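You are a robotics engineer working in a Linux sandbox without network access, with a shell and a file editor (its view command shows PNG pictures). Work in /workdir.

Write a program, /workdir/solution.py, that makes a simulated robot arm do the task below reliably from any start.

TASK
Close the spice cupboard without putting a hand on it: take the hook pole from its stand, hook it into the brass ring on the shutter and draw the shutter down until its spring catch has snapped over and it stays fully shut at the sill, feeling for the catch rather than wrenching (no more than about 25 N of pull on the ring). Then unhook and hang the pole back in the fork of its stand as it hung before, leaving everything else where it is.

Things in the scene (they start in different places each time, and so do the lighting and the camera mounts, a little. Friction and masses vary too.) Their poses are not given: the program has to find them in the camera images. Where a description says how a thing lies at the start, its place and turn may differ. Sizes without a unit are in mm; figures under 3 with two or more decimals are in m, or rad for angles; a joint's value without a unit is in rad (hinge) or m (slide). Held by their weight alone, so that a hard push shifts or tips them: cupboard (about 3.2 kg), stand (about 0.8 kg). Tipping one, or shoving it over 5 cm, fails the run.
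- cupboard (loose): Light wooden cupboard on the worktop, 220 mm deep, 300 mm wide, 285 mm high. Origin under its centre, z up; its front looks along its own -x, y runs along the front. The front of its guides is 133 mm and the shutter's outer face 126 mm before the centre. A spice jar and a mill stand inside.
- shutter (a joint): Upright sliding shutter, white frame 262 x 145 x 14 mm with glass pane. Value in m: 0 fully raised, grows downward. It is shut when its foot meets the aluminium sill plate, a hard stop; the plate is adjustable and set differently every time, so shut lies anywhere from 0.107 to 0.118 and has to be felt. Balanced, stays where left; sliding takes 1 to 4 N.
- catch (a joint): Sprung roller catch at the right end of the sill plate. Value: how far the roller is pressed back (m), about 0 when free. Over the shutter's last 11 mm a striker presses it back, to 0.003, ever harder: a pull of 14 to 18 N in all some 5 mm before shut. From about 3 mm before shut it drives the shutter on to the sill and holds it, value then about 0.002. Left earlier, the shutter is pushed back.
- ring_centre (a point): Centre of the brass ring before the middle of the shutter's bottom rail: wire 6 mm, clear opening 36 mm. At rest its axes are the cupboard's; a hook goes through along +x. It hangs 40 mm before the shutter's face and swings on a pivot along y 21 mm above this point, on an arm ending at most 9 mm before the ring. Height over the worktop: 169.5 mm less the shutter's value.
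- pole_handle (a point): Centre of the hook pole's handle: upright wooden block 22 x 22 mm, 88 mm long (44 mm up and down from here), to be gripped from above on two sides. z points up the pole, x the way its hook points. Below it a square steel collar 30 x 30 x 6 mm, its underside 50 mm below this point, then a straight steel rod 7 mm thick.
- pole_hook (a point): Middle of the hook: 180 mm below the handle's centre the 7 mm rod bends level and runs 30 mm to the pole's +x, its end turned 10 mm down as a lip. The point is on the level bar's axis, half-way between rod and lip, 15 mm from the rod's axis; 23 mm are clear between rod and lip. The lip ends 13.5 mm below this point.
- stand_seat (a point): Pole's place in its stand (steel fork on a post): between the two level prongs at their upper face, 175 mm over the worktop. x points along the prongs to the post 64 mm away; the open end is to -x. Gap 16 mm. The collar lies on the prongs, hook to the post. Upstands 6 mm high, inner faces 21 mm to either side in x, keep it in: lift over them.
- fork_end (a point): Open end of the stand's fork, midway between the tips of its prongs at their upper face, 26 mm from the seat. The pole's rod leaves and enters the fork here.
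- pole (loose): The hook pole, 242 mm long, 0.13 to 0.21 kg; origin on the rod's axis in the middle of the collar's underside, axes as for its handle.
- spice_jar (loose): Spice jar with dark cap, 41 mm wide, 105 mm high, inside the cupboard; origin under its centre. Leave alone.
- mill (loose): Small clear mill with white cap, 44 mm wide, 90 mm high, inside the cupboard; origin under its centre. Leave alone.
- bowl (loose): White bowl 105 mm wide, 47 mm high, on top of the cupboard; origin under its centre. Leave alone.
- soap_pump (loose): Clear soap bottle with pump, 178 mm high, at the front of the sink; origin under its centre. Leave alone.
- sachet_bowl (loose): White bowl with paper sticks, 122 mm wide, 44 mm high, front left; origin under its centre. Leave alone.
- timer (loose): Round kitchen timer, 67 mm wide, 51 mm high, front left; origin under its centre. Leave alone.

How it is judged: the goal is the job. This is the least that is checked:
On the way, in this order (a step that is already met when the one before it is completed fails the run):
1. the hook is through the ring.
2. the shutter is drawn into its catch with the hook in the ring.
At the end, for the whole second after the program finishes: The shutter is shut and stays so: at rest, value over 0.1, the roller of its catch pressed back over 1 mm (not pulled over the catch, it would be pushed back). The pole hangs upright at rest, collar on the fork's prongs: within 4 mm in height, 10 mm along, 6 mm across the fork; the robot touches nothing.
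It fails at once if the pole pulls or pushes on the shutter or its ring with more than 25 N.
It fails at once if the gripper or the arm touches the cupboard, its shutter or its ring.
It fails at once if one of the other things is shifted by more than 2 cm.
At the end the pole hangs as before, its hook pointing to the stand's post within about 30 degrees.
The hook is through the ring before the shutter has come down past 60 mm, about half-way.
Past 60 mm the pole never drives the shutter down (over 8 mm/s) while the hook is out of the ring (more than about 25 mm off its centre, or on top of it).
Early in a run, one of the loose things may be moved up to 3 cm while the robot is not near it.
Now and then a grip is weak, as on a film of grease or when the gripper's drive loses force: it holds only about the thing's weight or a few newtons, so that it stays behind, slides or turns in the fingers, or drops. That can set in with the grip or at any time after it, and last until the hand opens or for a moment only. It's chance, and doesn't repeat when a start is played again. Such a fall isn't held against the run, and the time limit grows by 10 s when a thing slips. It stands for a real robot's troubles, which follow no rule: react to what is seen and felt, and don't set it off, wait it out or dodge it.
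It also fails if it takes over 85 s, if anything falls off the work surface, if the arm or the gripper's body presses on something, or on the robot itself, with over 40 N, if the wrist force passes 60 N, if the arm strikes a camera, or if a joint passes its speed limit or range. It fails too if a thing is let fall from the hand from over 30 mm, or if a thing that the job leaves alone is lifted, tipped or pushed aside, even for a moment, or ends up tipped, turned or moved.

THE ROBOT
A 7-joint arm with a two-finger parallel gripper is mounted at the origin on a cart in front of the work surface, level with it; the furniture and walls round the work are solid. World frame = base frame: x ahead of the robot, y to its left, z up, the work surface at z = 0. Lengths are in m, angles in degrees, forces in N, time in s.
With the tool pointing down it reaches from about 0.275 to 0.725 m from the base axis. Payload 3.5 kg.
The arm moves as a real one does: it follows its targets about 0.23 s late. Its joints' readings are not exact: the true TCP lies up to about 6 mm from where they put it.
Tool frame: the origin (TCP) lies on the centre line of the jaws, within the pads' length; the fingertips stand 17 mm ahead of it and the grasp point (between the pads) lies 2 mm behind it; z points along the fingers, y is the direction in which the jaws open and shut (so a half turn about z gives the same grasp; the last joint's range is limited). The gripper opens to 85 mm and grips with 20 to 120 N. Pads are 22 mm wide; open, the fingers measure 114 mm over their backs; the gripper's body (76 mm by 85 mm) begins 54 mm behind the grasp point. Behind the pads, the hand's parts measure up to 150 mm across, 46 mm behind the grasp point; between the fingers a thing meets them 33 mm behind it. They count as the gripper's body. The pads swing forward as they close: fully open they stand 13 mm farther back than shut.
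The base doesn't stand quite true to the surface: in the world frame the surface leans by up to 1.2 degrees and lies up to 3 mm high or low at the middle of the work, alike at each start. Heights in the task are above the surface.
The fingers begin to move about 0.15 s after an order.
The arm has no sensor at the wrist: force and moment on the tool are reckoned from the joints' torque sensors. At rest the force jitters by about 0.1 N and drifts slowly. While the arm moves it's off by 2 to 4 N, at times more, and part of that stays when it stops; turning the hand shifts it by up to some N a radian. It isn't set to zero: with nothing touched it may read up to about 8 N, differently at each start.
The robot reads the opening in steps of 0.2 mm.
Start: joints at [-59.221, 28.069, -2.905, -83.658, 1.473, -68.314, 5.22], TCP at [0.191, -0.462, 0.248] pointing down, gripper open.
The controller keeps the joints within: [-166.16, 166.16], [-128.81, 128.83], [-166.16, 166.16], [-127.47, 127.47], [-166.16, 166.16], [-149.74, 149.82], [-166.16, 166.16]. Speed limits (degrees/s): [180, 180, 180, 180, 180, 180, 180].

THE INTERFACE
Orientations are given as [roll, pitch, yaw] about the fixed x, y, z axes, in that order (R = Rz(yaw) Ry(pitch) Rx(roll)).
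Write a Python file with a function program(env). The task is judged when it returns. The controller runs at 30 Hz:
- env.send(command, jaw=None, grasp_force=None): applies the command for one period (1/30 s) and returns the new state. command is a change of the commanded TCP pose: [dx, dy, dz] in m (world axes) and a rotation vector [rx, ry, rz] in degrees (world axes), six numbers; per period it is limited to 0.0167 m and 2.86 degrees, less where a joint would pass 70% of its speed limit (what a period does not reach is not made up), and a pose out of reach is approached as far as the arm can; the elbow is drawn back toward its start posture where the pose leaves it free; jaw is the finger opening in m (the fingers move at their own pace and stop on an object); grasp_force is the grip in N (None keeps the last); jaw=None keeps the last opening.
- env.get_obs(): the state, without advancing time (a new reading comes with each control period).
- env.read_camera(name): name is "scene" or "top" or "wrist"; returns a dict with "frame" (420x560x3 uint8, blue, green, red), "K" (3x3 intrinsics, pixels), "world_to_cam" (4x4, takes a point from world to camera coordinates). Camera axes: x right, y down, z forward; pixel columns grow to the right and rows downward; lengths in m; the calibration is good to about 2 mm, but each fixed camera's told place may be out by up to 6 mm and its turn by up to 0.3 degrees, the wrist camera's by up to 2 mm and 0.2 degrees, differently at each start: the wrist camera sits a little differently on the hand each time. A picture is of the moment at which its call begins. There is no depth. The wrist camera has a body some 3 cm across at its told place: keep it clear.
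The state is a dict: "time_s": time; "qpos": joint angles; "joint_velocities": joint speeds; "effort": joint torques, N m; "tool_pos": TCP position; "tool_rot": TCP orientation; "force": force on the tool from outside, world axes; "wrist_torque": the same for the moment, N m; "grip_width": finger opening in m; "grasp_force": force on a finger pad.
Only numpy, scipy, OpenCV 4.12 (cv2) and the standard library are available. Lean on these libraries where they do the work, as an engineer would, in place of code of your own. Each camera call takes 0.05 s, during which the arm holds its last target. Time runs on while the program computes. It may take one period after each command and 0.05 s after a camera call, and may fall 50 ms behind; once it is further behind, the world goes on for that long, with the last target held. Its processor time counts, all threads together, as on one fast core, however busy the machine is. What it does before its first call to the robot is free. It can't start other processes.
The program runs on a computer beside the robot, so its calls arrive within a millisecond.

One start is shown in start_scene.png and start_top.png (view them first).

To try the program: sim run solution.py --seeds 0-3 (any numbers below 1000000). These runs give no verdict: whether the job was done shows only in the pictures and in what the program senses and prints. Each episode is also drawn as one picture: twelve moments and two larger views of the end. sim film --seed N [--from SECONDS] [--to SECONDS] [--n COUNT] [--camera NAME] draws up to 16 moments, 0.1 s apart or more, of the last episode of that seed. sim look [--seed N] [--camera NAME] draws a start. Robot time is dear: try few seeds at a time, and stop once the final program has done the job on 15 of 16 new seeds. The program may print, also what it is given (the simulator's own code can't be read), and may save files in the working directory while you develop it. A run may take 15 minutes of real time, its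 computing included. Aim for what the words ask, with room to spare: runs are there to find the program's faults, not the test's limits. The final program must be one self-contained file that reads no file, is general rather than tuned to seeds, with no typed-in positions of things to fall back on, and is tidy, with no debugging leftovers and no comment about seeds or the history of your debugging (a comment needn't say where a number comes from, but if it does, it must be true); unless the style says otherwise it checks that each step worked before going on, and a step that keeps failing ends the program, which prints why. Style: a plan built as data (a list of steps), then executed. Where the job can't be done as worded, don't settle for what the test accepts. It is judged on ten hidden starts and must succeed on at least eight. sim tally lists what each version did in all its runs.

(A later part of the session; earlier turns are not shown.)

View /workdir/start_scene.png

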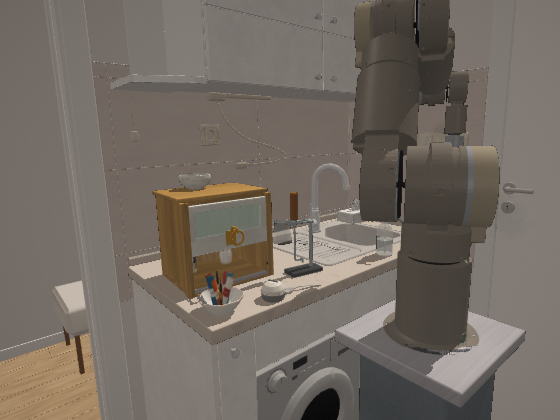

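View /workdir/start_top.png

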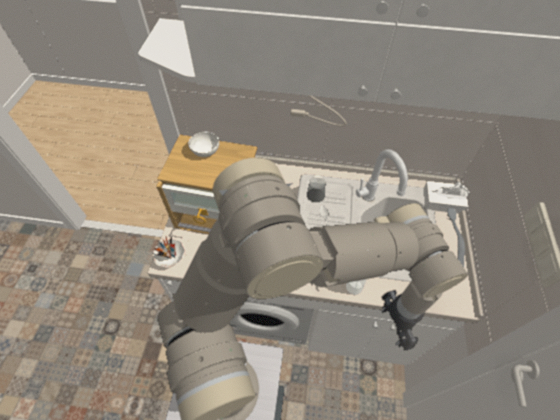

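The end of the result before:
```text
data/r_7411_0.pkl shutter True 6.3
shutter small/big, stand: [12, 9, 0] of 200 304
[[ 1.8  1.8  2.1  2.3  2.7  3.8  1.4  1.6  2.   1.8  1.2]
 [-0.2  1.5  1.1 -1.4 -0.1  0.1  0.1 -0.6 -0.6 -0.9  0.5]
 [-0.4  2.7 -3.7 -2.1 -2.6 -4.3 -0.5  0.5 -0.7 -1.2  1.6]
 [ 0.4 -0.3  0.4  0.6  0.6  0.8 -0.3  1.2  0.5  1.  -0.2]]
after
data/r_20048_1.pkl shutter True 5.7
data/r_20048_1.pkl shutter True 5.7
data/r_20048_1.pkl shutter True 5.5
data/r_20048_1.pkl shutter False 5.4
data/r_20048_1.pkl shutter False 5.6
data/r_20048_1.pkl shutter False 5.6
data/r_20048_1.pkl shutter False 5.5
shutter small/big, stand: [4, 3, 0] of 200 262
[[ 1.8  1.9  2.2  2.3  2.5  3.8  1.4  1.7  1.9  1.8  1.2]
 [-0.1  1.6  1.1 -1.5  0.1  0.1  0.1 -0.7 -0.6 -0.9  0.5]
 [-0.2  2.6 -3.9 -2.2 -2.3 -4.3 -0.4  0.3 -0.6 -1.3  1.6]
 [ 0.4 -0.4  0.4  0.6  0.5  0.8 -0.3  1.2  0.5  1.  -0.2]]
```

```bash
cd /workdir && ls && wc -l solution.py && sim run solution.py --seeds 600-607 | grep -v printed:
```

```bash
cd /workdir && cat solution.py
```

```text
an.py
data
dev.py
dev_a.py
dev_b.py
dev_c.py
dev_draw_down.py
dev_meet_catch.py
devtail.py
inj_a.py
inj_b.py
inj_c.py
inj_draw_down.py
inj_meet_catch.py
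kin.py
looks
part1.py
part2.py
part3.py
part4.py
pics
plot.py
probe0.py
probe1.py
scan.py
solution.py
start_scene.png
start_top.png
summ.py
t.py
t2.py
t3.py
t4.py
t5.py
t6.py
viz.py
828 solution.py
seed 600: ran (61.98 s, 4.86 s of it while the program computed)
  peaks (forces smoothed over 0.04 s; joint_speed as a share of its limit): {'wrist_N': 11.84, 'joint_speed': 0.34}
    grasp: the pole is not seen where it was expected
    the catch snapped over after 11.0 N on top of the sliding
    the shutter stays shut, 9.7 mm past where it met the catch
    the pole hangs 1.3 mm and 0 degrees from its seat
    done
seed 601: ran (51.41 s, 2.54 s of it while the program computed)
  peaks (forces smoothed over 0.04 s; joint_speed as a share of its limit): {'wrist_N': 11.5, 'joint_speed': 0.38}
    the catch snapped over after 10.9 N on top of the sliding
    the shutter stays shut, 10.0 mm past where it met the catch
    the pole hangs 1.0 mm and 1 degrees from its seat
    done
seed 602: ran (53.57 s, 2.53 s of it while the program computed)
  peaks (forces smoothed over 0.04 s; joint_speed as a share of its limit): {'wrist_N': 11.59, 'joint_speed': 0.34}
    the catch snapped over after 12.1 N on top of the sliding
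    the shutter stays shut, 9.6 mm past where it met the catch
    the pole hangs 1.0 mm and 0 degrees from its seat
    done
seed 603: ran (52.59 s, 2.52 s of it while the program computed)
  peaks (forces smoothed over 0.04 s; joint_speed as a share of its limit): {'wrist_N': 11.62, 'joint_speed': 0.37}
    the catch snapped over after 10.6 N on top of the sliding
    the shutter stays shut, 10.2 mm past where it met the catch
    the pole hangs 1.1 mm and 1 degrees from its seat
    done
seed 604: ran (50.52 s, 2.48 s of it while the program computed)
  peaks (forces smoothed over 0.04 s; joint_speed as a share of its limit): {'wrist_N': 11.57, 'joint_speed': 0.37}
    the catch snapped over after 11.9 N on top of the sliding
    the shutter stays shut, 9.8 mm past where it met the catch
    the pole hangs 1.1 mm and 1 degrees from its seat
    done
seed 605: ran (52.33 s, 2.43 s of it while the program computed)
  peaks (forces smoothed over 0.04 s; joint_speed as a share of its limit): {'wrist_N': 11.2, 'joint_speed': 0.38}
    the catch snapped over after 11.1 N on top of the sliding
    the shutter stays shut, 9.5 mm past where it met the catch
    the pole hangs 1.4 mm and 1 degrees from its seat
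    done
seed 606: ran (53.58 s, 2.69 s of it while the program computed)
  peaks (forces smoothed over 0.04 s; joint_speed as a share of its limit): {'wrist_N': 12.64, 'joint_speed': 0.36}
    the catch snapped over after 11.6 N on top of the sliding
    the shutter stays shut, 9.6 mm past where it met the catch
    the pole hangs 1.1 mm and 1 degrees from its seat
    done
seed 607: ran (51.95 s, 2.58 s of it while the program computed)
  peaks (forces smoothed over 0.04 s; joint_speed as a share of its limit): {'wrist_N': 11.26, 'joint_speed': 0.34}
    the catch snapped over after 10.3 N on top of the sliding
    the shutter stays shut, 9.6 mm past where it met the catch
    the pole hangs 0.9 mm and 1 degrees from its seat
    done
seed 600 drawn, picture: /workdir/pics/film_46_600.png
seed 601 drawn, picture: /workdir/pics/film_46_601.png
seed 602 drawn, picture: /workdir/pics/film_46_602.png
seed 603 drawn, picture: /workdir/pics/film_46_603.png
seed 604 drawn, picture: /workdir/pics/film_46_604.png
seed 605 drawn, picture: /workdir/pics/film_46_605.png
seed 606 drawn, picture: /workdir/pics/film_46_606.png
seed 607 drawn, picture: /workdir/pics/film_46_607.png
8 run
```

```text
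"""Close the spice cupboard with the hook pole, then hang the pole back in its stand.

Things are found by colour in a first survey, then located by fitting the edges of simple
models to wrist-camera pictures just before they are used.  The job itself is PLAN, the list
of steps at the end of this file.  Poses are 4x4 matrices; units are m, degrees, N and s.
"""
import itertools
from collections import Counter, deque, namedtuple

import cv2
import numpy as np
from scipy.ndimage import gaussian_filter1d, maximum_filter1d
from scipy.spatial.transform import Rotation

cv2.setNumThreads(1)
MM = 1e-3


class StepFailed(Exception):
    """A step's check did not hold; the message says why."""


class PoleLost(StepFailed):
    """The pole has dropped out of the hand."""


def check(condition, complaint):
    if not condition:
        raise StepFailed(complaint)


# ---------------------------------------------------------------- poses

def pose(x=0.0, y=0.0, z=0.0, roll=0.0, pitch=0.0, yaw=0.0):
    T = np.eye(4)
    T[:3, :3] = Rotation.from_euler("xyz", [roll, pitch, yaw], degrees=True).as_matrix()
    T[:3, 3] = x, y, z
    return T


def apply(T, points):
    return np.asarray(points) @ T[:3, :3].T + T[:3, 3]


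def offset(frame, T):
    """Where T's origin lies in the given frame."""
    return apply(np.linalg.inv(frame), T[:3, 3])


def turn_of(T):
    """Rotation vector of a pose, in degrees."""
    return Rotation.from_matrix(T[:3, :3]).as_rotvec(degrees=True)


def shifted(T, shift):
    """The pose moved along the world's axes."""
    return pose(*shift) @ T


def grid(*axes):
    return np.stack(np.meshgrid(*axes, indexing="ij"), -1).reshape(-1, len(axes))


def span(half, step):
    n = round(half / step)
    return np.arange(-n, n + 1) * step


def unit(v):
    return v / (np.linalg.norm(v, axis=-1, keepdims=True) + 1e-12)


# ---------------------------------------------------------------- models

class Model:
    """A rigid thing as points on its edges and as boxes that hide what is behind them.

    Given in mm: boxes and posts as (x0, x1, y0, y1, z0, z1), of posts only the upright edges
    counting; tubes as (start, end, radius); arcs as (centre, axis index, radius, wire radius,
    degrees to either side of the next axis).
    """

    def __init__(self, name, boxes=(), posts=(), tubes=(), arcs=()):
        self.name, self._rows, solids = name, [], []
        for box in (*boxes, *posts):
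            sides = np.reshape(box, (3, 2))
            solids.append(sides + [0.4, -0.4])
            for a, b in itertools.combinations(itertools.product(*sides), 2):
                differs = np.not_equal(a, b)
                if differs.sum() == 1 and (box in boxes or differs[2]):
                    self._add_line(a, b, 0)
        for a, b, radius in tubes:
            solids.append(np.c_[np.minimum(a, b) - 0.6 * radius, np.maximum(a, b) + 0.6 * radius])
            self._add_line(a, b, radius)
        for centre, axis, radius, wire, extent in arcs:
            for angle in np.radians(np.arange(6 - extent, extent, 12)):
                c, s = np.cos(angle), np.sin(angle)
                point = centre + radius * np.roll([0, c, s], axis)
                self._add(point, np.roll([0, -s, c], axis), wire)
        rows = np.array(self._rows)
        self.points, self.tangents, self.radii = rows[:, :3] * MM, rows[:, 3:6], rows[:, 6:] * MM
        self.low, self.high = np.moveaxis(solids, 2, 0) * MM

    def _add(self, point, tangent, radius):
        self._rows += [[*point, *tangent, side] for side in {radius, -radius}]

    def _add_line(self, a, b, radius):
        along = np.subtract(b, a)
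        count = min(int(np.linalg.norm(along) / 3.5), 24)
        for k in range(count):
            self._add(a + along * (k + 0.5) / count, unit(along), radius)

    def hides(self, T, points, eye):
        """Which of the world points this model, placed at T, hides from the eye."""
        to_model = np.linalg.inv(T)
        start = apply(to_model, points)[:, None]
        ray = apply(to_model, eye) - start + 1e-12
        t0, t1 = (self.low - start) / ray, (self.high - start) / ray
        enter, leave = np.minimum(t0, t1).max(2), np.maximum(t0, t1).min(2)
        return ((enter < leave) & (leave > 0) & (enter < 1)).any(1)

    def distance(self, T, points):
        """Distance of world points from this model placed at T."""
        p = apply(np.linalg.inv(T), points)[..., None, :]
        return np.linalg.norm(p - p.clip(self.low, self.high), axis=-1).min(-1)


# Origin under the collar: collar; handle; its foot, rod, bar and lip; cap and tip of the hook.
POLE = Model("pole", boxes=[(-15, 15, -15, 15, 0, 6)], posts=[(-7, 7, -11, 11, 8, 92)],
             tubes=[((11, -8, 11), (11, 8, 11), 0), ((0, 0, 0), (0, 0, -130), 3.5),
                    ((0, 0, -130), (30, 0, -130), 3.5), ((30, 0, -130), (30, 0, -140), 3.5)],
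             arcs=[((0, 0, 97), 2, 8.5, 0, 180), ((0, 0, 94), 2, 8.75, 0, 60),
                   ((30, 0, -130), 2, 3.5, 0, 60)])
# Origin at the seat: prongs, their bridge, foot; post.
STAND = Model("stand", boxes=[(-26, 70, 8, 14, -4, 0), (-26, 70, -14, -8, -4, 0),
                              (58, 70, -14, 14, -4, 0), (-25, 95, -30, 30, -175, -166)],
              tubes=[((64, 0, -166), (64, 0, -8), 6)])
# Origin at the ring's centre: frame; the stretch of the guides that is beside the shutter
# however far down it is; the ring's arm; ring.
SHUTTER = Model("shutter", boxes=[(40, 54, -131, 131, -43, 102)],
                posts=[(33, 37, 126, 145, -50, 100), (33, 37, -145, -126, -50, 100)],
                tubes=[((2, 0, 21), (36, 0, 21), 4)], arcs=[((0, 0, 0), 0, 21, 3, 180)])
# Room to keep out of: round the ring, from its centre; the cupboard, from the worktop below it.
RING_ROOM = Model("ring", boxes=[(-9, 40, -24, 24, -30, 30)])
CUPBOARD = Model("cupboard", boxes=[(33, 56, -145, 145, 0, 272), (56, 276, -150, 150, 0, 285)])
# Origin at the TCP: a finger, from the face of its pad outward; the hand's body.
FINGER = Model("finger", boxes=[(-12, 12, 1, 16, -25, 19), (-20, 20, 4, 50, -70, -18)])
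HAND = Model("hand", boxes=[(-40, 35, -75, 75, -125, -88)])

SEAT_HEIGHT = 0.175
RING_RAISED = 0.1695        # the ring's height when the shutter's value is 0
BAR = pose(z=-0.130)        # where the rod bends into the hook's bar, in the pole's frame
CAP_TOP = np.array([0, 0, 0.098])
HANDLE_AXIS = grid([0], [0], [0.03, 0.05, 0.07])
RING_BRASS = np.r_[[(0, 0.021 * np.cos(a), 0.021 * np.sin(a)) for a in np.arange(10) * np.pi / 5],
                   grid([0.01, 0.02, 0.03], [0], [0.021])]
# Rod, hook, collar and fingertips, in the pole's frame.
POLE_OUTLINE = np.r_[grid([0], [0], np.arange(-0.13, 0, 0.008)),
                     grid([0.015, 0.03], [0], [-0.13, -0.14]),
                     grid(span(0.014, 0.014), span(0.014, 0.014), [0.002]),
                     grid([0], [-0.04, 0.04], [0.05])]


# ---------------------------------------------------------------- vision

PROFILE_STEP = 0.5
PROFILE = span(14, PROFILE_STEP)    # px across an edge


class View:
    """A picture in logarithmic colour, where shadows leave the hue alone."""

    def __init__(self, shot, screens=()):
        self.P = shot["K"] @ shot["world_to_cam"][:3]
        self.eye = np.linalg.inv(shot["world_to_cam"])[:3, 3]
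        self.size = np.array(shot["frame"].shape[1::-1])
        self.screens = screens
        b, g, r = cv2.split(cv2.log(cv2.GaussianBlur(np.float32(shot["frame"]), (0, 0), 0.6) + 8))
        self.warmth, self.yellow = r - b, 2 * g - r - b
        self.colour = cv2.merge([(b + g + r) / 3, self.warmth, self.yellow])

    def project(self, points):
        h = points @ self.P[:, :3].T + self.P[:, 3]
        return h[..., :2] / h[..., 2:], h[..., 2]

    def stands_out(self, channel, points, size):
        """How much the channel stands out, at each world point, in spots narrower than size px."""
        spots = cv2.morphologyEx(cv2.blur(channel, (3, 3)), cv2.MORPH_TOPHAT, np.ones((size, size)))
        spots = np.pad(cv2.GaussianBlur(spots, (0, 0), 2), 1)
        uv = (self.project(points)[0] + 1.5).clip(0, self.size + 1).astype(int)
        return spots[uv[..., 1], uv[..., 0]]


def edge_profiles(model, T, view, others):
    """Look for image edges across each visible edge point of the model placed at T.

    Returns how far each point moves across its edge (px) for a change of T in T's own axes
    (m, rad), and the edge strength (0 to 1) at each offset in PROFILE.
    """
    points, tangents = apply(T, model.points), model.tangents @ T[:3, :3].T
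    points = points + model.radii * unit(np.cross(tangents, points - view.eye))
    uv, depth = view.project(points)
    seen = (depth > 0.03) & (uv > 4).all(1) & (uv < view.size - 5).all(1)
    for screen, place in [(model, T), *others, *view.screens]:
        seen[seen] = ~screen.hides(place, points[seen], view.eye)
    if not seen.any():
        return np.zeros((0, 6)), np.zeros((0, len(PROFILE)))
    points, tangents, uv, depth = points[seen], tangents[seen], uv[seen], depth[seen]

    to_px = (view.P[:2, :3] - uv[:, :, None] * view.P[2, :3]) / depth[:, None, None]
    along = unit(np.einsum("nij,nj->ni", to_px, tangents))
    across = along[:, ::-1] * [1, -1]
    pull = np.einsum("ni,nij->nj", across, to_px)
    jacobian = np.c_[pull @ T[:3, :3], np.cross(points - T[:3, 3], pull) @ T[:3, :3]]

    line = uv[:, None] + across[:, None] * PROFILE[:, None]
    colours = np.mean([cv2.remap(view.colour, np.float32(line + k * along[:, None]), None,
                                 cv2.INTER_LINEAR, borderMode=cv2.BORDER_REPLICATE)
                       for k in (-1.5, 0, 1.5)], 0)
    slope = np.linalg.norm(gaussian_filter1d(colours, 1.0, axis=1, order=1), axis=2) / PROFILE_STEP
    crest = slope == maximum_filter1d(slope, 3, axis=1)
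    return jacobian, crest * slope ** 2 / (slope ** 2 + 0.05 ** 2)


def all_profiles(model, T, views, others):
    parts = zip(*(edge_profiles(model, T, view, others) for view in views))
    return [np.concatenate(part) for part in parts]


def best_of(scored):
    return max(scored, key=lambda entry: entry[0])[1]


def search(model, starts, views, shifts, others=()):
    """The pose that best lies on image edges, of all starts moved by all shifts (own axes)."""
    def scored(T):
        jacobian, strength = all_profiles(model, T, views, others)
        soft = gaussian_filter1d(strength, 2.5, axis=1)
        soft -= soft.mean(1, keepdims=True)
        index = np.rint((jacobian[:, :3] @ shifts.T - PROFILE[0]) / PROFILE_STEP).astype(int)
        score = np.take_along_axis(soft, index.clip(0, len(PROFILE) - 1), 1).sum(0)
        return score.max(), T @ pose(*shifts[score.argmax()])

    return best_of(map(scored, starts))


def refine(model, T, views, prior, slack, others=(), match=0.62):
    """Pull the model on to the nearest image edges, and check that it then lies on them.

    slack is how far the prior pose may be out (mm and degrees, own axes); match is the share
    of the visible edge points that must find an image edge.
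    """
    stiffness = np.diag(1 / np.r_[np.multiply(slack[:3], MM), np.radians(slack[3:])] ** 2)
    for reach in (2.5, 1.5, 1.0):
        jacobian, strength = all_profiles(model, T, views, others)
        check(len(jacobian) > 40, f"the {model.name} is out of sight")
        to_prior = np.linalg.inv(T) @ prior
        to_prior = np.r_[to_prior[:3, 3], np.radians(turn_of(to_prior))]
        step = np.zeros(6)
        for _ in range(8):
            near = strength * np.exp(-0.5 * ((PROFILE - (jacobian @ step)[:, None]) / reach) ** 2)
            total = near.sum(1) + 1e-9
            weighted = jacobian.T * (0.25 * total / (total + 0.3))
            step = np.linalg.solve(weighted @ jacobian + stiffness,
                                   weighted @ (near @ PROFILE / total) + stiffness @ to_prior)
        T = T @ pose(*step[:3], *np.degrees(step[3:]))
    check(np.mean(near.max(1) > 0.25) > match, f"the {model.name} is not seen where it was expected")
    return T


def locate(model, guess, views, slack, others=(), wide=False):
    """Pose of a thing near the guess; a wide search also finds one that has been moved."""
    T, level = guess, span(0.008, 0.002)
    if wide:
        moves = grid(span(0.03, 0.015), span(0.03, 0.015), span(6, 3))
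        starts = [guess @ pose(x, y, yaw=yaw) for x, y, yaw in moves if np.hypot(x, y) < 0.035]
        T = search(model, starts, views, grid(level, level, [0]), others)
    starts = [T @ pose(yaw=yaw) for yaw in span(3, 0.75)]
    T = search(model, starts, views, grid(level, level, span(slack[2] * MM, 0.003)), others)
    return refine(model, T, views, guess, slack, others)


def within_reach(step, heights):
    places = grid(np.arange(0.25, 0.73, step), span(0.45, step), heights)
    return places[np.hypot(places[:, 0], places[:, 1]) < 0.73]


def seen_twice(scores):
    """Product of the two best of several pictures' scores."""
    return np.sort(scores, 0)[-2:].prod(0)


def find_ring(views, overview):
    """Pose of the ring, from where the pictures show brass in its shape."""
    def scored(places, yaw):
        points = places[:, None] + apply(pose(yaw=yaw), RING_BRASS)
        *brass, afar = [v.stands_out(v.yellow, points, 21).mean(1) for v in (*views, overview)]
        score = seen_twice(brass) * afar
        return score.max(), pose(*places[score.argmax()], yaw=yaw)

    rough = scored(within_reach(0.008, np.arange(0.11, 0.175, 0.01)), 0)[1]
    nearby = rough[:3, 3] + grid(*[span(0.015, 0.003)] * 3)
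    rough = best_of(scored(nearby, yaw) for yaw in span(20, 20))
    starts = [pose(*rough[:3, 3], yaw=yaw) for yaw in span(36, 3)]
    rough = search(SHUTTER, starts, views, grid(*[span(0.006, 0.003)] * 3))
    return locate(SHUTTER, rough, views, [20, 20, 12, 1, 1, 10])


def find_seat(views, overview):
    """Pose of the stand's seat, from the pole's brass cap on its brown handle."""
    places = within_reach(0.003, [SEAT_HEIGHT])
    cap = seen_twice([v.stands_out(v.yellow, places + CAP_TOP, 41) for v in views])
    handle = overview.stands_out(overview.warmth, places[:, None] + HANDLE_AXIS, 15).mean(1)
    place = places[np.argmax(cap * (handle + 0.3))]
    starts, pole = [pose(*place, yaw=yaw) for yaw in np.arange(0, 360, 8)], [(POLE, pose(*place))]
    rough = search(STAND, starts, views, grid(*[span(0.008, 0.002)] * 2, [0]), pole)
    return locate(STAND, rough, views, [20, 20, 3, 1, 1, 10], pole)


# ---------------------------------------------------------------- motion

RATE = 30


def curve(start, goal, via=None):
    """Path from start to goal as a function of 0..1, bent toward the point via."""
    a, c = start[:3, 3], goal[:3, 3]
    b = (a + c) / 2 if via is None else via
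    turn = Rotation.from_matrix(goal[:3, :3] @ start[:3, :3].T).as_rotvec()

    def at(s):
        T = np.eye(4)
        T[:3, :3] = cv2.Rodrigues(turn * s)[0] @ start[:3, :3]
        T[:3, 3] = (1 - s) ** 2 * a + 2 * s * (1 - s) * b + s ** 2 * c
< truncated lines 335-497 >
... [30, 30, 1, 0.5, 0.5, 4]
        self.seat = locate(STAND, self.seat, [view], slack, [(POLE, pole)], wide)

    def see_hanging_pole(self, views):
        stand = [(STAND, self.seat)]
        starts = [self.seat @ pose(yaw=yaw) for yaw in span(24, 6)]
        rough = search(POLE, starts, views, grid(*[span(0.008, 0.002)] * 2, [0]), stand)
        self.pole = locate(POLE, rough, views, [5, 4, 1, 1, 1, 8], stand)

    # -- moving the pole

    def mind_grip(self):
        """Stop if the pole is gone; tighten the fingers if their force sags."""
        if self.arm.state["grip_width"] < 0.016:
            raise PoleLost("the pole has left the hand")
        if self.arm.state["grasp_force"] < 0.93 * GRIP_FORCE:
            self.weak, self.arm.grip_force = True, FIRM_GRIP_FORCE

    def needs_fresh_grip(self):
        return self.weak and not self.shut

    def take_pole_along(self, path, speed, stop=None):
        to_tool = np.linalg.inv(self.grip)

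        def watch():
            self.mind_grip()
            return stop and stop()

        arrived = self.arm.follow(lambda s: path(s) @ to_tool, speed, watch, turn_speed=60)
        self.arm.settle()
        return arrived

    def move_pole(self, goal, speed, stop=None):
        return self.take_pole_along(curve(self.arm.target @ self.grip, goal), speed, stop)

    def creep_down(self, frame, speed, distance, stop):
        """Go down the frame's axis until stop(); returns whether that came within the distance."""
        for _ in range(round(distance / speed * RATE)):
            self.mind_grip()
            if stop():
                return True
            self.arm.tick(shifted(self.arm.target, -frame[:3, 2] * speed / RATE))
        return False

    def clearance(self, poses):
        """Least distance of the pole and the fingertips from stand and cupboard, at each pose."""
        points = np.array([apply(T, POLE_OUTLINE) for T in poses])
        under_ring = self.ring @ pose(z=self.shutter_value() - RING_RAISED)
        things = (STAND, self.seat), (RING_ROOM, self.ring), (CUPBOARD, under_ring)
        return np.min([model.distance(T, points) for model, T in things], (0, 2))

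    def carry(self, goal):
        """Take the pole to the goal on a curve that keeps off the stand and the cupboard."""
        start = self.arm.target @ self.grip
        stations = (1 - np.cos(np.linspace(0, np.pi, 18)[1:-1])) / 2

        def cost(path):
            poses = [path(s) for s in stations]
            return length_of(poses) + 5 * np.mean(np.exp(-self.clearance(poses) / 0.008))

        middle = np.r_[(start[:2, 3] + goal[:2, 3]) / 2, (self.seat @ LIFTED)[2, 3]]
        bends = grid(span(0.105, 0.035), span(0.12, 0.06), [0])
        self.take_pole_along(min((curve(start, goal, middle + b) for b in bends), key=cost), 0.15)

    def outside_fork(self):
        """The lifted pole past the fork's open end, where it has most room."""
        poses = [self.seat @ LIFTED @ pose(x=-x) for x in np.arange(0.033, 0.048, 0.002)]
        return poses[self.clearance(poses).argmax()]

    def at_ring(self, distance, height=THREADING):
        return pole_at(self.ring, self.skew, distance, height)

    def hook_from(self, distance, height=THREADING):
        """How far the hook is from where at_ring would put it."""
        return offset(self.at_ring(distance, height) @ BAR, self.held_pole() @ BAR)

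    def above_ring(self, distance):
        """As at_ring, but no lower than the pole is when it leaves the fork."""
        return self.at_ring(distance, max(THREADING, offset(self.at_ring(0, 0), self.seat @ LIFTED)[2]))

    def choose_skew(self):
        """Hook straight in or, past a stand before the ring, askew from its fork's open end."""
        fall = LOWEST - self.shutter_value()
        stations = [*grid(np.linspace(HOOKED, FAR, 7), [THREADING]),
                    *grid(np.linspace(HOOKED, NEAR, 4), [THREADING - fall]),
                    (HOOKED, BEARING - fall)]

        def room(skew):
            poses = [pole_at(self.ring, skew, *station) for station in stations]
            points = np.array([apply(T, POLE_OUTLINE) for T in poses])
            return min(STAND.distance(self.seat, points).min(), 0.014)

        side = np.sign(self.ring[:3, 1] @ self.seat[:3, 0])
        self.skew = max(side * np.linspace(0, 45, 7), key=room)

    # -- actions

    def survey(self):
        arm, views = self.arm, []
        for place in SURVEY:
            arm.move(place, 0.32, via=np.r_[arm.target[:2, 3], place[2, 3]])
            views.append(arm.look())
        overview = View(self.env.read_camera("scene"))
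        self.ring, self.seat = find_ring(views, overview), find_seat(views, overview)

    def sight_pole(self):
        arm, views = self.arm, []
        arm.opening = OPENING
        for x, y in ((-0.03, -0.04), (0, 0)):
            arm.move(self.seat @ pose(x, y, HOVER) @ GRASP, 0.2)
            views.append(arm.look())
        self.seat = locate(STAND, self.seat, views, [30, 30, 3, 1, 1, 10], wide=True)
        self.see_hanging_pole(views)

    def grasp(self):
        arm, self.only_rehang = self.arm, self.shut
        arm.follow(curve(arm.target, self.pole @ pose(z=0.05) @ GRASP), 0.1)
        self.close_on(self.pole)

    def regrip(self):
        self.arm.jaws(OPENING)
        self.close_on(self.seat)

    def close_on(self, pole):
        arm = self.arm
        check(arm.move(pole @ GRASP, 0.06, arm.bump(10)), "the fingers struck something")
        arm.jaws(0, GRIP_FORCE)
        check(0.018 < arm.state["grip_width"] < 0.025, "the handle is not square between the pads")
        self.grip, self.weak = np.linalg.inv(GRASP), False
        self.see_grip(tolerance=np.inf)

    def lift(self):
        for height, speed in ((LOOSE, 0.04), (LIFTED, 0.12)):
            self.move_pole(self.seat @ height, speed)
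            view = self.see_grip()
            check(abs(offset(self.seat @ height, self.held_pole())[2]) < 0.004,
                  "the pole has stayed behind")
            check(not self.weak, "the grip is weak")
        self.see_stand(view, self.held_pole())

    def leave_fork(self):
        check(self.move_pole(self.outside_fork(), 0.05, self.arm.bump(6)), "the pole struck something")

    def aim_at_ring(self):
        self.choose_skew()
        self.carry(self.above_ring(FAR))
        views = [self.see_grip()]
        self.see_ring(views, wide=True)
        for _ in range(3):
            self.move_pole(self.at_ring(NEAR), 0.08)
            self.see_ring(views + [self.see_grip()])
            if np.abs(self.hook_from(NEAR)).max() < 0.003:
                return
        raise StepFailed("the hook does not stay in line with the ring")

    def hook_in(self):
        check(self.move_pole(self.at_ring(HOOKED), 0.04, self.arm.bump(6)), "the hook struck something")
        self.see_grip()
        ahead, aside, above = self.hook_from(HOOKED)
        check(max(abs(ahead), abs(aside)) < 0.005 and -0.022 < above < 0.006,
              "the hook is not through the ring")

    def draw_down(self):
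        self.move_pole(self.at_ring(HOOKED, BEARING + 0.003), 0.04, lambda: self.weak)
        travel, jammed = BEFORE_CATCH - self.shutter_value(), self.arm.bump(10)
        if travel > 0:
            self.move_pole(self.at_ring(HOOKED, BEARING - travel), 0.03, lambda: self.weak or jammed())
            self.see_drawn_ring()
            check(abs(self.hook_from(HOOKED, BEARING)[2]) < 0.006,
                  "the shutter has not followed the hook")

    def meet_catch(self):
        recent = deque(maxlen=RATE * 2 // 3)

        def felt():
            recent.append(self.arm.force()[2])
            return self.weak or recent[-1] > min(recent) + CATCH_PULL

        met = self.creep_down(self.ring, 0.006, LOWEST - self.shutter_value(), felt)
        self.arm.wait(0.3)
        self.see_drawn_ring()
        check(met, "the catch was not felt")
        self.sliding_force, self.ring_at_catch = min(recent), self.ring

    def pull_over_catch(self):
        """Feel the pull rise to its crest, fall away at the snap, and rise again on the sill."""
        pulls = []

        def trough():
            return min(pulls[np.argmax(pulls):])

        def snapped():
            return trough() < max(pulls) - 6

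        def enough():
            pulls.append(self.arm.force()[2] - self.sliding_force)
            return self.weak or pulls[-1] > (trough() + 3 if snapped() else PULL_LIMIT)

        stopped = self.creep_down(self.ring, 0.003, 0.018, enough)
        check(snapped(), "the catch was not felt to snap")
        check(stopped, "the sill was not felt")
        print(f"the catch snapped over after {max(pulls):.1f} N on top of the sliding")

    def ease_off(self):
        """Take the pull off the ring and see that the shutter stays down."""
        drawn = -self.hook_from(HOOKED, BEARING)[2]
        self.move_pole(self.held_pole() @ pose(z=THREADING - BEARING), 0.04)
        self.see_ring([self.see_grip()], drawn)
        gained = -offset(self.ring_at_catch, self.ring)[2]
        check(gained > 0.004 and self.shutter_value() > 0.1, "the shutter has not stayed shut")
        print(f"the shutter stays shut, {gained / MM:.1f} mm past where it met the catch")
        self.shut = True

    def unhook(self):
        if np.abs(self.hook_from(HOOKED)[1:]).max() > 0.004:
            self.move_pole(self.at_ring(HOOKED), 0.03)
            self.see_grip()
            check(abs(self.hook_from(HOOKED)[2]) < 0.005, "the hook does not rise off the ring")
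        check(self.move_pole(self.at_ring(NEAR), 0.04, self.arm.bump(6)), "the hook is caught")
        self.see_grip()
        check(self.hook_from(NEAR)[0] < 0.008, "the hook is still in the ring")
        self.move_pole(self.above_ring(NEAR + 0.004), 0.12)

    def aim_at_fork(self):
        self.carry(self.outside_fork())
        for attempt in range(3):
            self.see_stand(self.see_grip(), self.held_pole(), wide=attempt == 0)
            goal = self.outside_fork()
            if (np.abs(offset(goal, self.held_pole())) < [0.006, 0.002, 0.003]).all():
                return
            self.move_pole(goal, 0.04)
        raise StepFailed("the rod does not stay in line with the fork")

    def enter_fork(self):
        check(self.move_pole(self.seat @ LIFTED, 0.05, self.arm.bump(6)), "the pole struck the stand")
        self.see_stand(self.see_grip(), self.held_pole())
        check(np.abs(offset(self.seat, self.held_pole())[:2]).max() < 0.005,
              "the pole is not over its seat")

    def set_down(self):
        arm = self.arm
        if offset(self.seat @ LOOSE, self.held_pole())[2] > 0.005:
            self.move_pole(self.seat @ LOOSE, 0.1)
            self.see_stand(self.see_grip(), self.held_pole())
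        if offset(self.seat, self.held_pole())[2] < 0.004:
            return
        self.move_pole(self.seat @ pose(z=0.005), 0.03)
        rest = arm.force(5)[2]
        if not self.creep_down(self.seat, 0.004, 0.012, lambda: arm.force()[2] > rest + 3):
            self.see_grip()
            check(offset(self.seat, self.held_pole())[2] < 0.004, "the collar has not met the prongs")
        arm.tick(shifted(arm.target, [0, 0, 0.0005]))

    def let_go(self):
        arm = self.arm
        arm.jaws(OPENING)
        check(arm.state["grip_width"] > 0.03, "the fingers have not opened")
        height = max(arm.target[2, 3], (self.seat @ pose(z=HOVER) @ GRASP)[2, 3])
        arm.move(shifted(arm.target, [0, 0, height - arm.target[2, 3]]), 0.12)

    def check_hanging(self):
        view = self.arm.look()
        self.see_stand(view, self.seat)
        self.see_hanging_pole([view])
        miss = np.abs(offset(self.seat, self.pole))
        askew = np.linalg.norm(turn_of(np.linalg.inv(self.seat) @ self.pole))
        check((miss < [0.008, 0.005, 0.004]).all() and askew < 15,
              "the pole does not hang squarely in the fork")
        print(f"the pole hangs {miss.max() / MM:.1f} mm and {askew:.0f} degrees from its seat")


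# ---------------------------------------------------------------- the plan

# undo, retry_from: when the step's check fails, what is done first and where the plan goes on.
# way_back: how the pole gets a fresh grip in its stand if the grip is weak after this step,
#     since it would slide and wedge in the hand under the pull of the catch.
# errand: left out when the pole is taken up again only to hang it better.
Step = namedtuple("Step", "action retry_from undo way_back errand", defaults=((), (), False))
FROM_FORK = [Job.set_down, Job.regrip]
FROM_AIR = [Job.aim_at_fork, Job.enter_fork, *FROM_FORK]
FROM_RING = [Job.unhook, *FROM_AIR]
PLAN = [
    Step(Job.survey, Job.survey),
    Step(Job.sight_pole, Job.survey),
    Step(Job.grasp, Job.sight_pole, undo=[Job.let_go]),
    Step(Job.lift, Job.sight_pole, undo=[Job.set_down, Job.let_go], way_back=FROM_FORK),
    Step(Job.leave_fork, Job.leave_fork, way_back=FROM_AIR, errand=True),
    Step(Job.aim_at_ring, Job.aim_at_ring, way_back=FROM_AIR, errand=True),
    Step(Job.hook_in, Job.aim_at_ring, undo=[Job.unhook], way_back=FROM_RING, errand=True),
    Step(Job.draw_down, Job.aim_at_ring, undo=[Job.unhook], way_back=FROM_RING, errand=True),
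    Step(Job.meet_catch, Job.aim_at_ring, undo=[Job.unhook], way_back=FROM_RING, errand=True),
    Step(Job.pull_over_catch, Job.ease_off, errand=True),
    Step(Job.ease_off, Job.hook_in, way_back=FROM_RING, errand=True),
    Step(Job.unhook, Job.unhook, errand=True),
    Step(Job.aim_at_fork, Job.aim_at_fork, errand=True),
    Step(Job.enter_fork, Job.aim_at_fork, undo=[Job.leave_fork], errand=True),
    Step(Job.set_down, Job.set_down),
    Step(Job.let_go, Job.let_go),
    Step(Job.check_hanging, Job.sight_pole),
]
MAX_TRIES = 4


def detour(actions, resume):
    """The given actions, each repeated with those after it if it fails, then the plan from resume."""
    steps = [Step(action, resume, undo=actions[k:]) for k, action in enumerate(actions)]
    return steps + PLAN[[step.action for step in PLAN].index(resume):]


def program(env):
    job, todo, failures = Job(env), list(PLAN), Counter()
    while todo:
        step = todo.pop(0)
        if step.errand and job.only_rehang:
            continue
        try:
            step.action(job)
            check(not (step.way_back and job.needs_fresh_grip()), "the grip is weak")
        except StepFailed as why:
            name = step.action.__name__
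            failures[name] += 1
            print(f"{name}: {why}")
            if failures[name] == MAX_TRIES:
                print(f"giving up: {name} failed {MAX_TRIES} times")
                return
            if isinstance(why, PoleLost):
                todo = detour([Job.let_go], Job.sight_pole)
            elif step.way_back and job.needs_fresh_grip():
                todo = detour(step.way_back, Job.lift)
            else:
                todo = detour(step.undo, step.retry_from)
    print("done")
```

View /workdir/pics/film_46_600.png

```bash
cd /workdir && sim run solution.py --seeds 608-615 | grep -v printed:; sim tally | tail -30
```

```bash
cd /workdir && sed -n 333,500p solution.py
```

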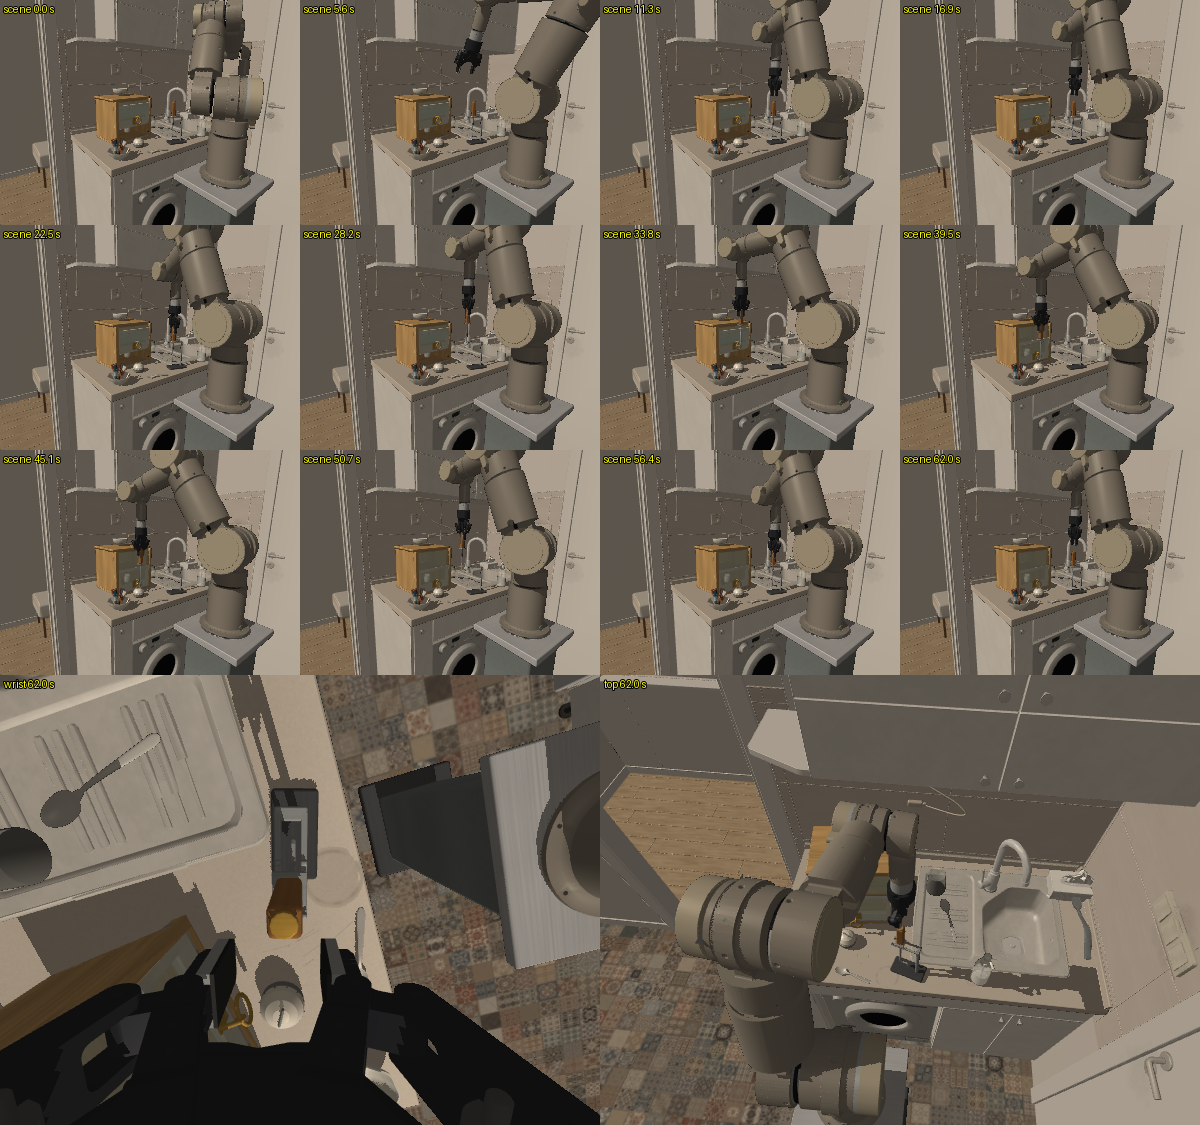

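```text
seed 608: ran (50.25 s, 2.48 s of it while the program computed)
  peaks (forces smoothed over 0.04 s; joint_speed as a share of its limit): {'wrist_N': 11.74, 'joint_speed': 0.39}
    the catch snapped over after 11.5 N on top of the sliding
    the shutter stays shut, 9.9 mm past where it met the catch
    the pole hangs 1.2 mm and 0 degrees from its seat
    done
seed 609: ran (52.82 s, 2.52 s of it while the program computed)
  peaks (forces smoothed over 0.04 s; joint_speed as a share of its limit): {'wrist_N': 11.57, 'joint_speed': 0.34}
    the catch snapped over after 12.0 N on top of the sliding
    the shutter stays shut, 9.8 mm past where it met the catch
    the pole hangs 1.2 mm and 1 degrees from its seat
    done
seed 610: ran (50.43 s, 2.47 s of it while the program computed)
  peaks (forces smoothed over 0.04 s; joint_speed as a share of its limit): {'wrist_N': 11.23, 'joint_speed': 0.34}
    the catch snapped over after 13.1 N on top of the sliding
    the shutter stays shut, 9.5 mm past where it met the catch
    the pole hangs 1.1 mm and 1 degrees from its seat
    done
seed 611: ran (50.37 s, 2.48 s of it while the program computed)
  peaks (forces smoothed over 0.04 s; joint_speed as a share of its limit): {'wrist_N': 10.76, 'joint_speed': 0.34}
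    the catch snapped over after 10.8 N on top of the sliding
    the shutter stays shut, 9.6 mm past where it met the catch
    the pole hangs 1.0 mm and 0 degrees from its seat
    done
seed 612: ran (54.33 s, 2.53 s of it while the program computed)
  peaks (forces smoothed over 0.04 s; joint_speed as a share of its limit): {'wrist_N': 11.12, 'joint_speed': 0.34}
    the catch snapped over after 10.4 N on top of the sliding
    the shutter stays shut, 9.6 mm past where it met the catch
    the pole hangs 0.4 mm and 1 degrees from its seat
    done
seed 613: ran (51.62 s, 2.45 s of it while the program computed)
  peaks (forces smoothed over 0.04 s; joint_speed as a share of its limit): {'wrist_N': 12.14, 'joint_speed': 0.34}
    the catch snapped over after 11.7 N on top of the sliding
    the shutter stays shut, 9.8 mm past where it met the catch
    the pole hangs 0.9 mm and 0 degrees from its seat
    done
seed 614: ran (52.92 s, 2.48 s of it while the program computed)
  peaks (forces smoothed over 0.04 s; joint_speed as a share of its limit): {'wrist_N': 11.59, 'joint_speed': 0.35}
    the catch snapped over after 10.8 N on top of the sliding
    the shutter stays shut, 9.8 mm past where it met the catch
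    the pole hangs 1.0 mm and 0 degrees from its seat
    done
seed 615: ran (51.16 s, 2.49 s of it while the program computed)
  peaks (forces smoothed over 0.04 s; joint_speed as a share of its limit): {'wrist_N': 10.7, 'joint_speed': 0.38}
    the catch snapped over after 11.8 N on top of the sliding
    the shutter stays shut, 9.9 mm past where it met the catch
    the pole hangs 0.9 mm and 1 degrees from its seat
    done
seed 608 drawn, picture: /workdir/pics/film_54_608.png
seed 609 drawn, picture: /workdir/pics/film_54_609.png
seed 610 drawn, picture: /workdir/pics/film_54_610.png
seed 611 drawn, picture: /workdir/pics/film_54_611.png
seed 612 drawn, picture: /workdir/pics/film_54_612.png
seed 613 drawn, picture: /workdir/pics/film_54_613.png
seed 614 drawn, picture: /workdir/pics/film_54_614.png
seed 615 drawn, picture: /workdir/pics/film_54_615.png
8 run
versions 1-4: 8 runs
version 5, dev.py: 3 runs, on seeds 2,6,12; peak wrist force 12 N, highest fall 0 mm, largest shift of a thing to be left alone 0 mm
version 6, dev.py: 8 runs, on seeds 20-27; peak wrist force 21 N, highest fall 0 mm, largest shift of a thing to be left alone 0 mm
version 7, dev.py: 4 runs, on seeds 26,116,121,149; peak wrist force 12 N, highest fall 0 mm, largest shift of a thing to be left alone 0 mm
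version 8, dev_a.py: 1 runs, on seeds 30; peak wrist force 11 N, highest fall 77 mm, largest shift of a thing to be left alone 0 mm
version 9, dev_b.py: 1 runs, on seeds 31; peak wrist force 11 N, highest fall 0 mm, largest shift of a thing to be left alone 0 mm
version 10, dev_c.py: 1 runs, on seeds 32; peak wrist force 11 N, highest fall 0 mm, largest shift of a thing to be left alone 0 mm
version 11, dev_c.py: 1 runs, on seeds 33; peak wrist force 14 N, highest fall 7 mm, largest shift of a thing to be left alone 0 mm
version 12, dev_draw_down.py: 1 runs, on seeds 34; peak wrist force 11 N, highest fall 0 mm, largest shift of a thing to be left alone 0 mm
version 13, dev_meet_catch.py: 1 runs, on seeds 35; peak wrist force 12 N, highest fall 0 mm, largest shift of a thing to be left alone 0 mm
version 14, solution.py: 8 runs, on seeds 500-507; peak wrist force 14 N, highest fall 0 mm, largest shift of a thing to be left alone 0 mm
version 15, dev.py: 1 runs, on seeds 507; peak wrist force 11 N, highest fall 0 mm, largest shift of a thing to be left alone 0 mm
version 16, solution.py as it stands: 16 runs, on seeds 600-615; peak wrist force 13 N, highest fall 0 mm, largest shift of a thing to be left alone 0 mm
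```

```text
        T[:3, :3] = cv2.Rodrigues(turn * s)[0] @ start[:3, :3]
        T[:3, 3] = (1 - s) ** 2 * a + 2 * s * (1 - s) * b + s ** 2 * c
        return T
    return at


def length_of(poses):
    return np.linalg.norm(np.diff([T[:3, 3] for T in poses], axis=0), axis=1).sum()


class Arm:
    """Smooth moves, force readings and wrist pictures."""

    def __init__(self, env):
        self.env = env
        self.state = env.get_obs()
        self.target = self.pose
        self.opening = self.grip_force = None
        self.readings = deque([self.state["force"]], maxlen=RATE)

    @property
    def pose(self):
        return pose(*self.state["tool_pos"], *self.state["tool_rot"])

    def force(self, count=2):
        """Mean of the last force readings, bias included."""
        return np.mean(list(self.readings)[-count:], 0)

    def bump(self, limit):
        """A test for the force having changed by more than limit from what it is now."""
        start = self.force(5)
        return lambda: np.linalg.norm(self.force(3) - start) > limit

    def tick(self, target):
        turn = turn_of(target @ np.linalg.inv(self.target))
        command = np.r_[target[:3, 3] - self.target[:3, 3], turn]
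        self.state = self.env.send(command, jaw=self.opening, grasp_force=self.grip_force)
        self.target = target
        self.readings.append(self.state["force"])

    def wait(self, seconds):
        for _ in range(round(seconds * RATE)):
            self.tick(self.target)

    def wait_for_rest(self, reading, tolerance):
        self.wait(0.3)
        for _ in range(RATE):
            before = self.state[reading]
            self.wait(2 / RATE)
            if np.linalg.norm(self.state[reading] - before) < tolerance:
                break

    def follow(self, path, speed, stop=None, turn_speed=78):
        """Run along a path, easing in and out; returns False if stop() ended it early."""
        poses = [path(s) for s in np.linspace(0, 1, 7)]
        angle = np.linalg.norm(turn_of(poses[-1] @ np.linalg.inv(poses[0])))
        cruise = max(1, round(RATE * max(length_of(poses) / speed, angle / turn_speed)))
        pace = np.convolve(np.ones(cruise), np.hanning(int(np.clip(speed * 80, 5, 16))))
        for s in np.cumsum(pace) / pace.sum():
            if stop and stop():
                return False
            self.tick(path(s))
        return True

    def move(self, goal, speed, stop=None, via=None):
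        arrived = self.follow(curve(self.target, goal, via), speed, stop)
        self.settle()
        return arrived

    def settle(self):
        """Wait until the arm stands, and take where it stands as its target."""
        self.wait_for_rest("tool_pos", 0.15 * MM)
        self.target = self.pose

    def jaws(self, opening, force=None):
        self.opening, self.grip_force = opening, force
        self.wait_for_rest("grip_width", 0.3 * MM)

    def look(self):
        """A wrist picture that knows where the hand blocks its sight."""
        T, half = self.pose, self.state["grip_width"] / 2
        screens = [(HAND, T), (FINGER, T @ pose(y=half)), (FINGER, T @ pose(y=-half, yaw=180))]
        return View(self.env.read_camera("wrist"), screens)


# ---------------------------------------------------------------- the job

SURVEY = [pose(0.30, y, 0.44, pitch=-22) @ pose(roll=180) for y in (-0.14, -0.01, 0.12)]

GRASP = pose(z=0.068, roll=180)     # the TCP in the pole's frame: deep, but clear of the palm
HOVER = 0.085                       # the hand over its grasp: clear of pole and cupboard
OPENING = 0.040                     # keeps the fingers narrow beside the cupboard
GRIP_FORCE, FIRM_GRIP_FORCE = 70, 120

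# The pole in the seat's frame: just over the upstands; and with its collar higher than the
# cupboard, which may stand close to the fork's end, while its hook is still under the prongs.
LOOSE, LIFTED = pose(z=0.014), pose(z=0.114)

FAR, NEAR, HOOKED = 0.085, 0.052, 0.018     # the rod before the ring
THREADING, BEARING = 0.005, -0.0145         # the bar over the ring's centre
BEFORE_CATCH, LOWEST = 0.087, 0.120         # shutter values
CATCH_PULL, PULL_LIMIT = 4.5, 17            # on top of what the sliding takes


def pole_at(ring, skew, distance, height):
    """The pole with its rod that far before the ring, its bar that high over the centre."""
    return ring @ pose(z=height, yaw=skew) @ pose(x=-distance) @ np.linalg.inv(BAR)


class Job:
    """What is known of the scene, and the actions that the plan is made of."""

    def __init__(self, env):
        self.env, self.arm = env, Arm(env)
        self.ring = self.seat = self.pole = None    # poses in the world
        self.grip = np.linalg.inv(GRASP)            # the held pole in the tool's frame
        self.weak = False                           # whether the present grip has sagged or slipped
        self.skew = 0                               # the hook's angle to the ring's axis
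        self.sliding_force = None                   # upward force reading just before the catch
        self.ring_at_catch = None
        self.shut = self.only_rehang = False

    # -- looking

    def held_pole(self):
        return self.arm.pose @ self.grip

    def shutter_value(self):
        return RING_RAISED - SEAT_HEIGHT - offset(self.seat, self.ring)[2]

    def see_grip(self, tolerance=0.004):
        """Find the pole in the fingers, noting whether it has slipped; returns the picture."""
        self.mind_grip()
        view, tool, expected = self.arm.look(), self.arm.pose, self.held_pole()
        others = [(SHUTTER, self.ring), (STAND, self.seat)]
        shifts = grid(span(0.006, 0.001), span(0.002, 0.001), span(0.006, 0.0015))

        def fit(starts, match):
            T = search(POLE, starts, [view], shifts, others)
            return refine(POLE, T, [view], T, [3, 2, 6, 0.5, 2, 1], others, match)

        try:
            T = fit([expected], 0.85)
        except StepFailed:
            slips = grid(span(0.01, 0.01), [-0.006, 0.006, 0.018, 0.03], span(18, 3))
            T = fit([tool @ pose(x, 0, z, pitch=a) @ np.linalg.inv(GRASP) for x, z, a in slips], 0.72)
        self.grip = np.linalg.inv(tool) @ T
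        slip = np.linalg.norm(offset(expected @ BAR, T @ BAR))
        if slip > tolerance:
            print(f"the pole has slipped {slip / MM:.0f} mm in the fingers")
            self.weak, self.arm.grip_force = True, FIRM_GRIP_FORCE
        return view

    def see_ring(self, views, drawn=0, wide=False):
        """Find the ring again, expecting it to have been drawn down by that much."""
        slack = [30, 30, 9 if drawn else 3, 0.5, 0.5, 4]
        others = [(POLE, self.held_pole()), (STAND, self.seat)]
        self.ring = locate(SHUTTER, self.ring @ pose(z=-drawn), views, slack, others, wide)

    def see_drawn_ring(self):
        view = self.see_grip()
        self.see_ring([view], drawn=max(0, -self.hook_from(HOOKED, BEARING)[2]))

    def see_stand(self, view, pole, wide=False):
        slack = [30, 30, 1, 0.5, 0.5, 4]
        self.seat = locate(STAND, self.seat, [view], slack, [(POLE, pole)], wide)

    def see_hanging_pole(self, views):
```

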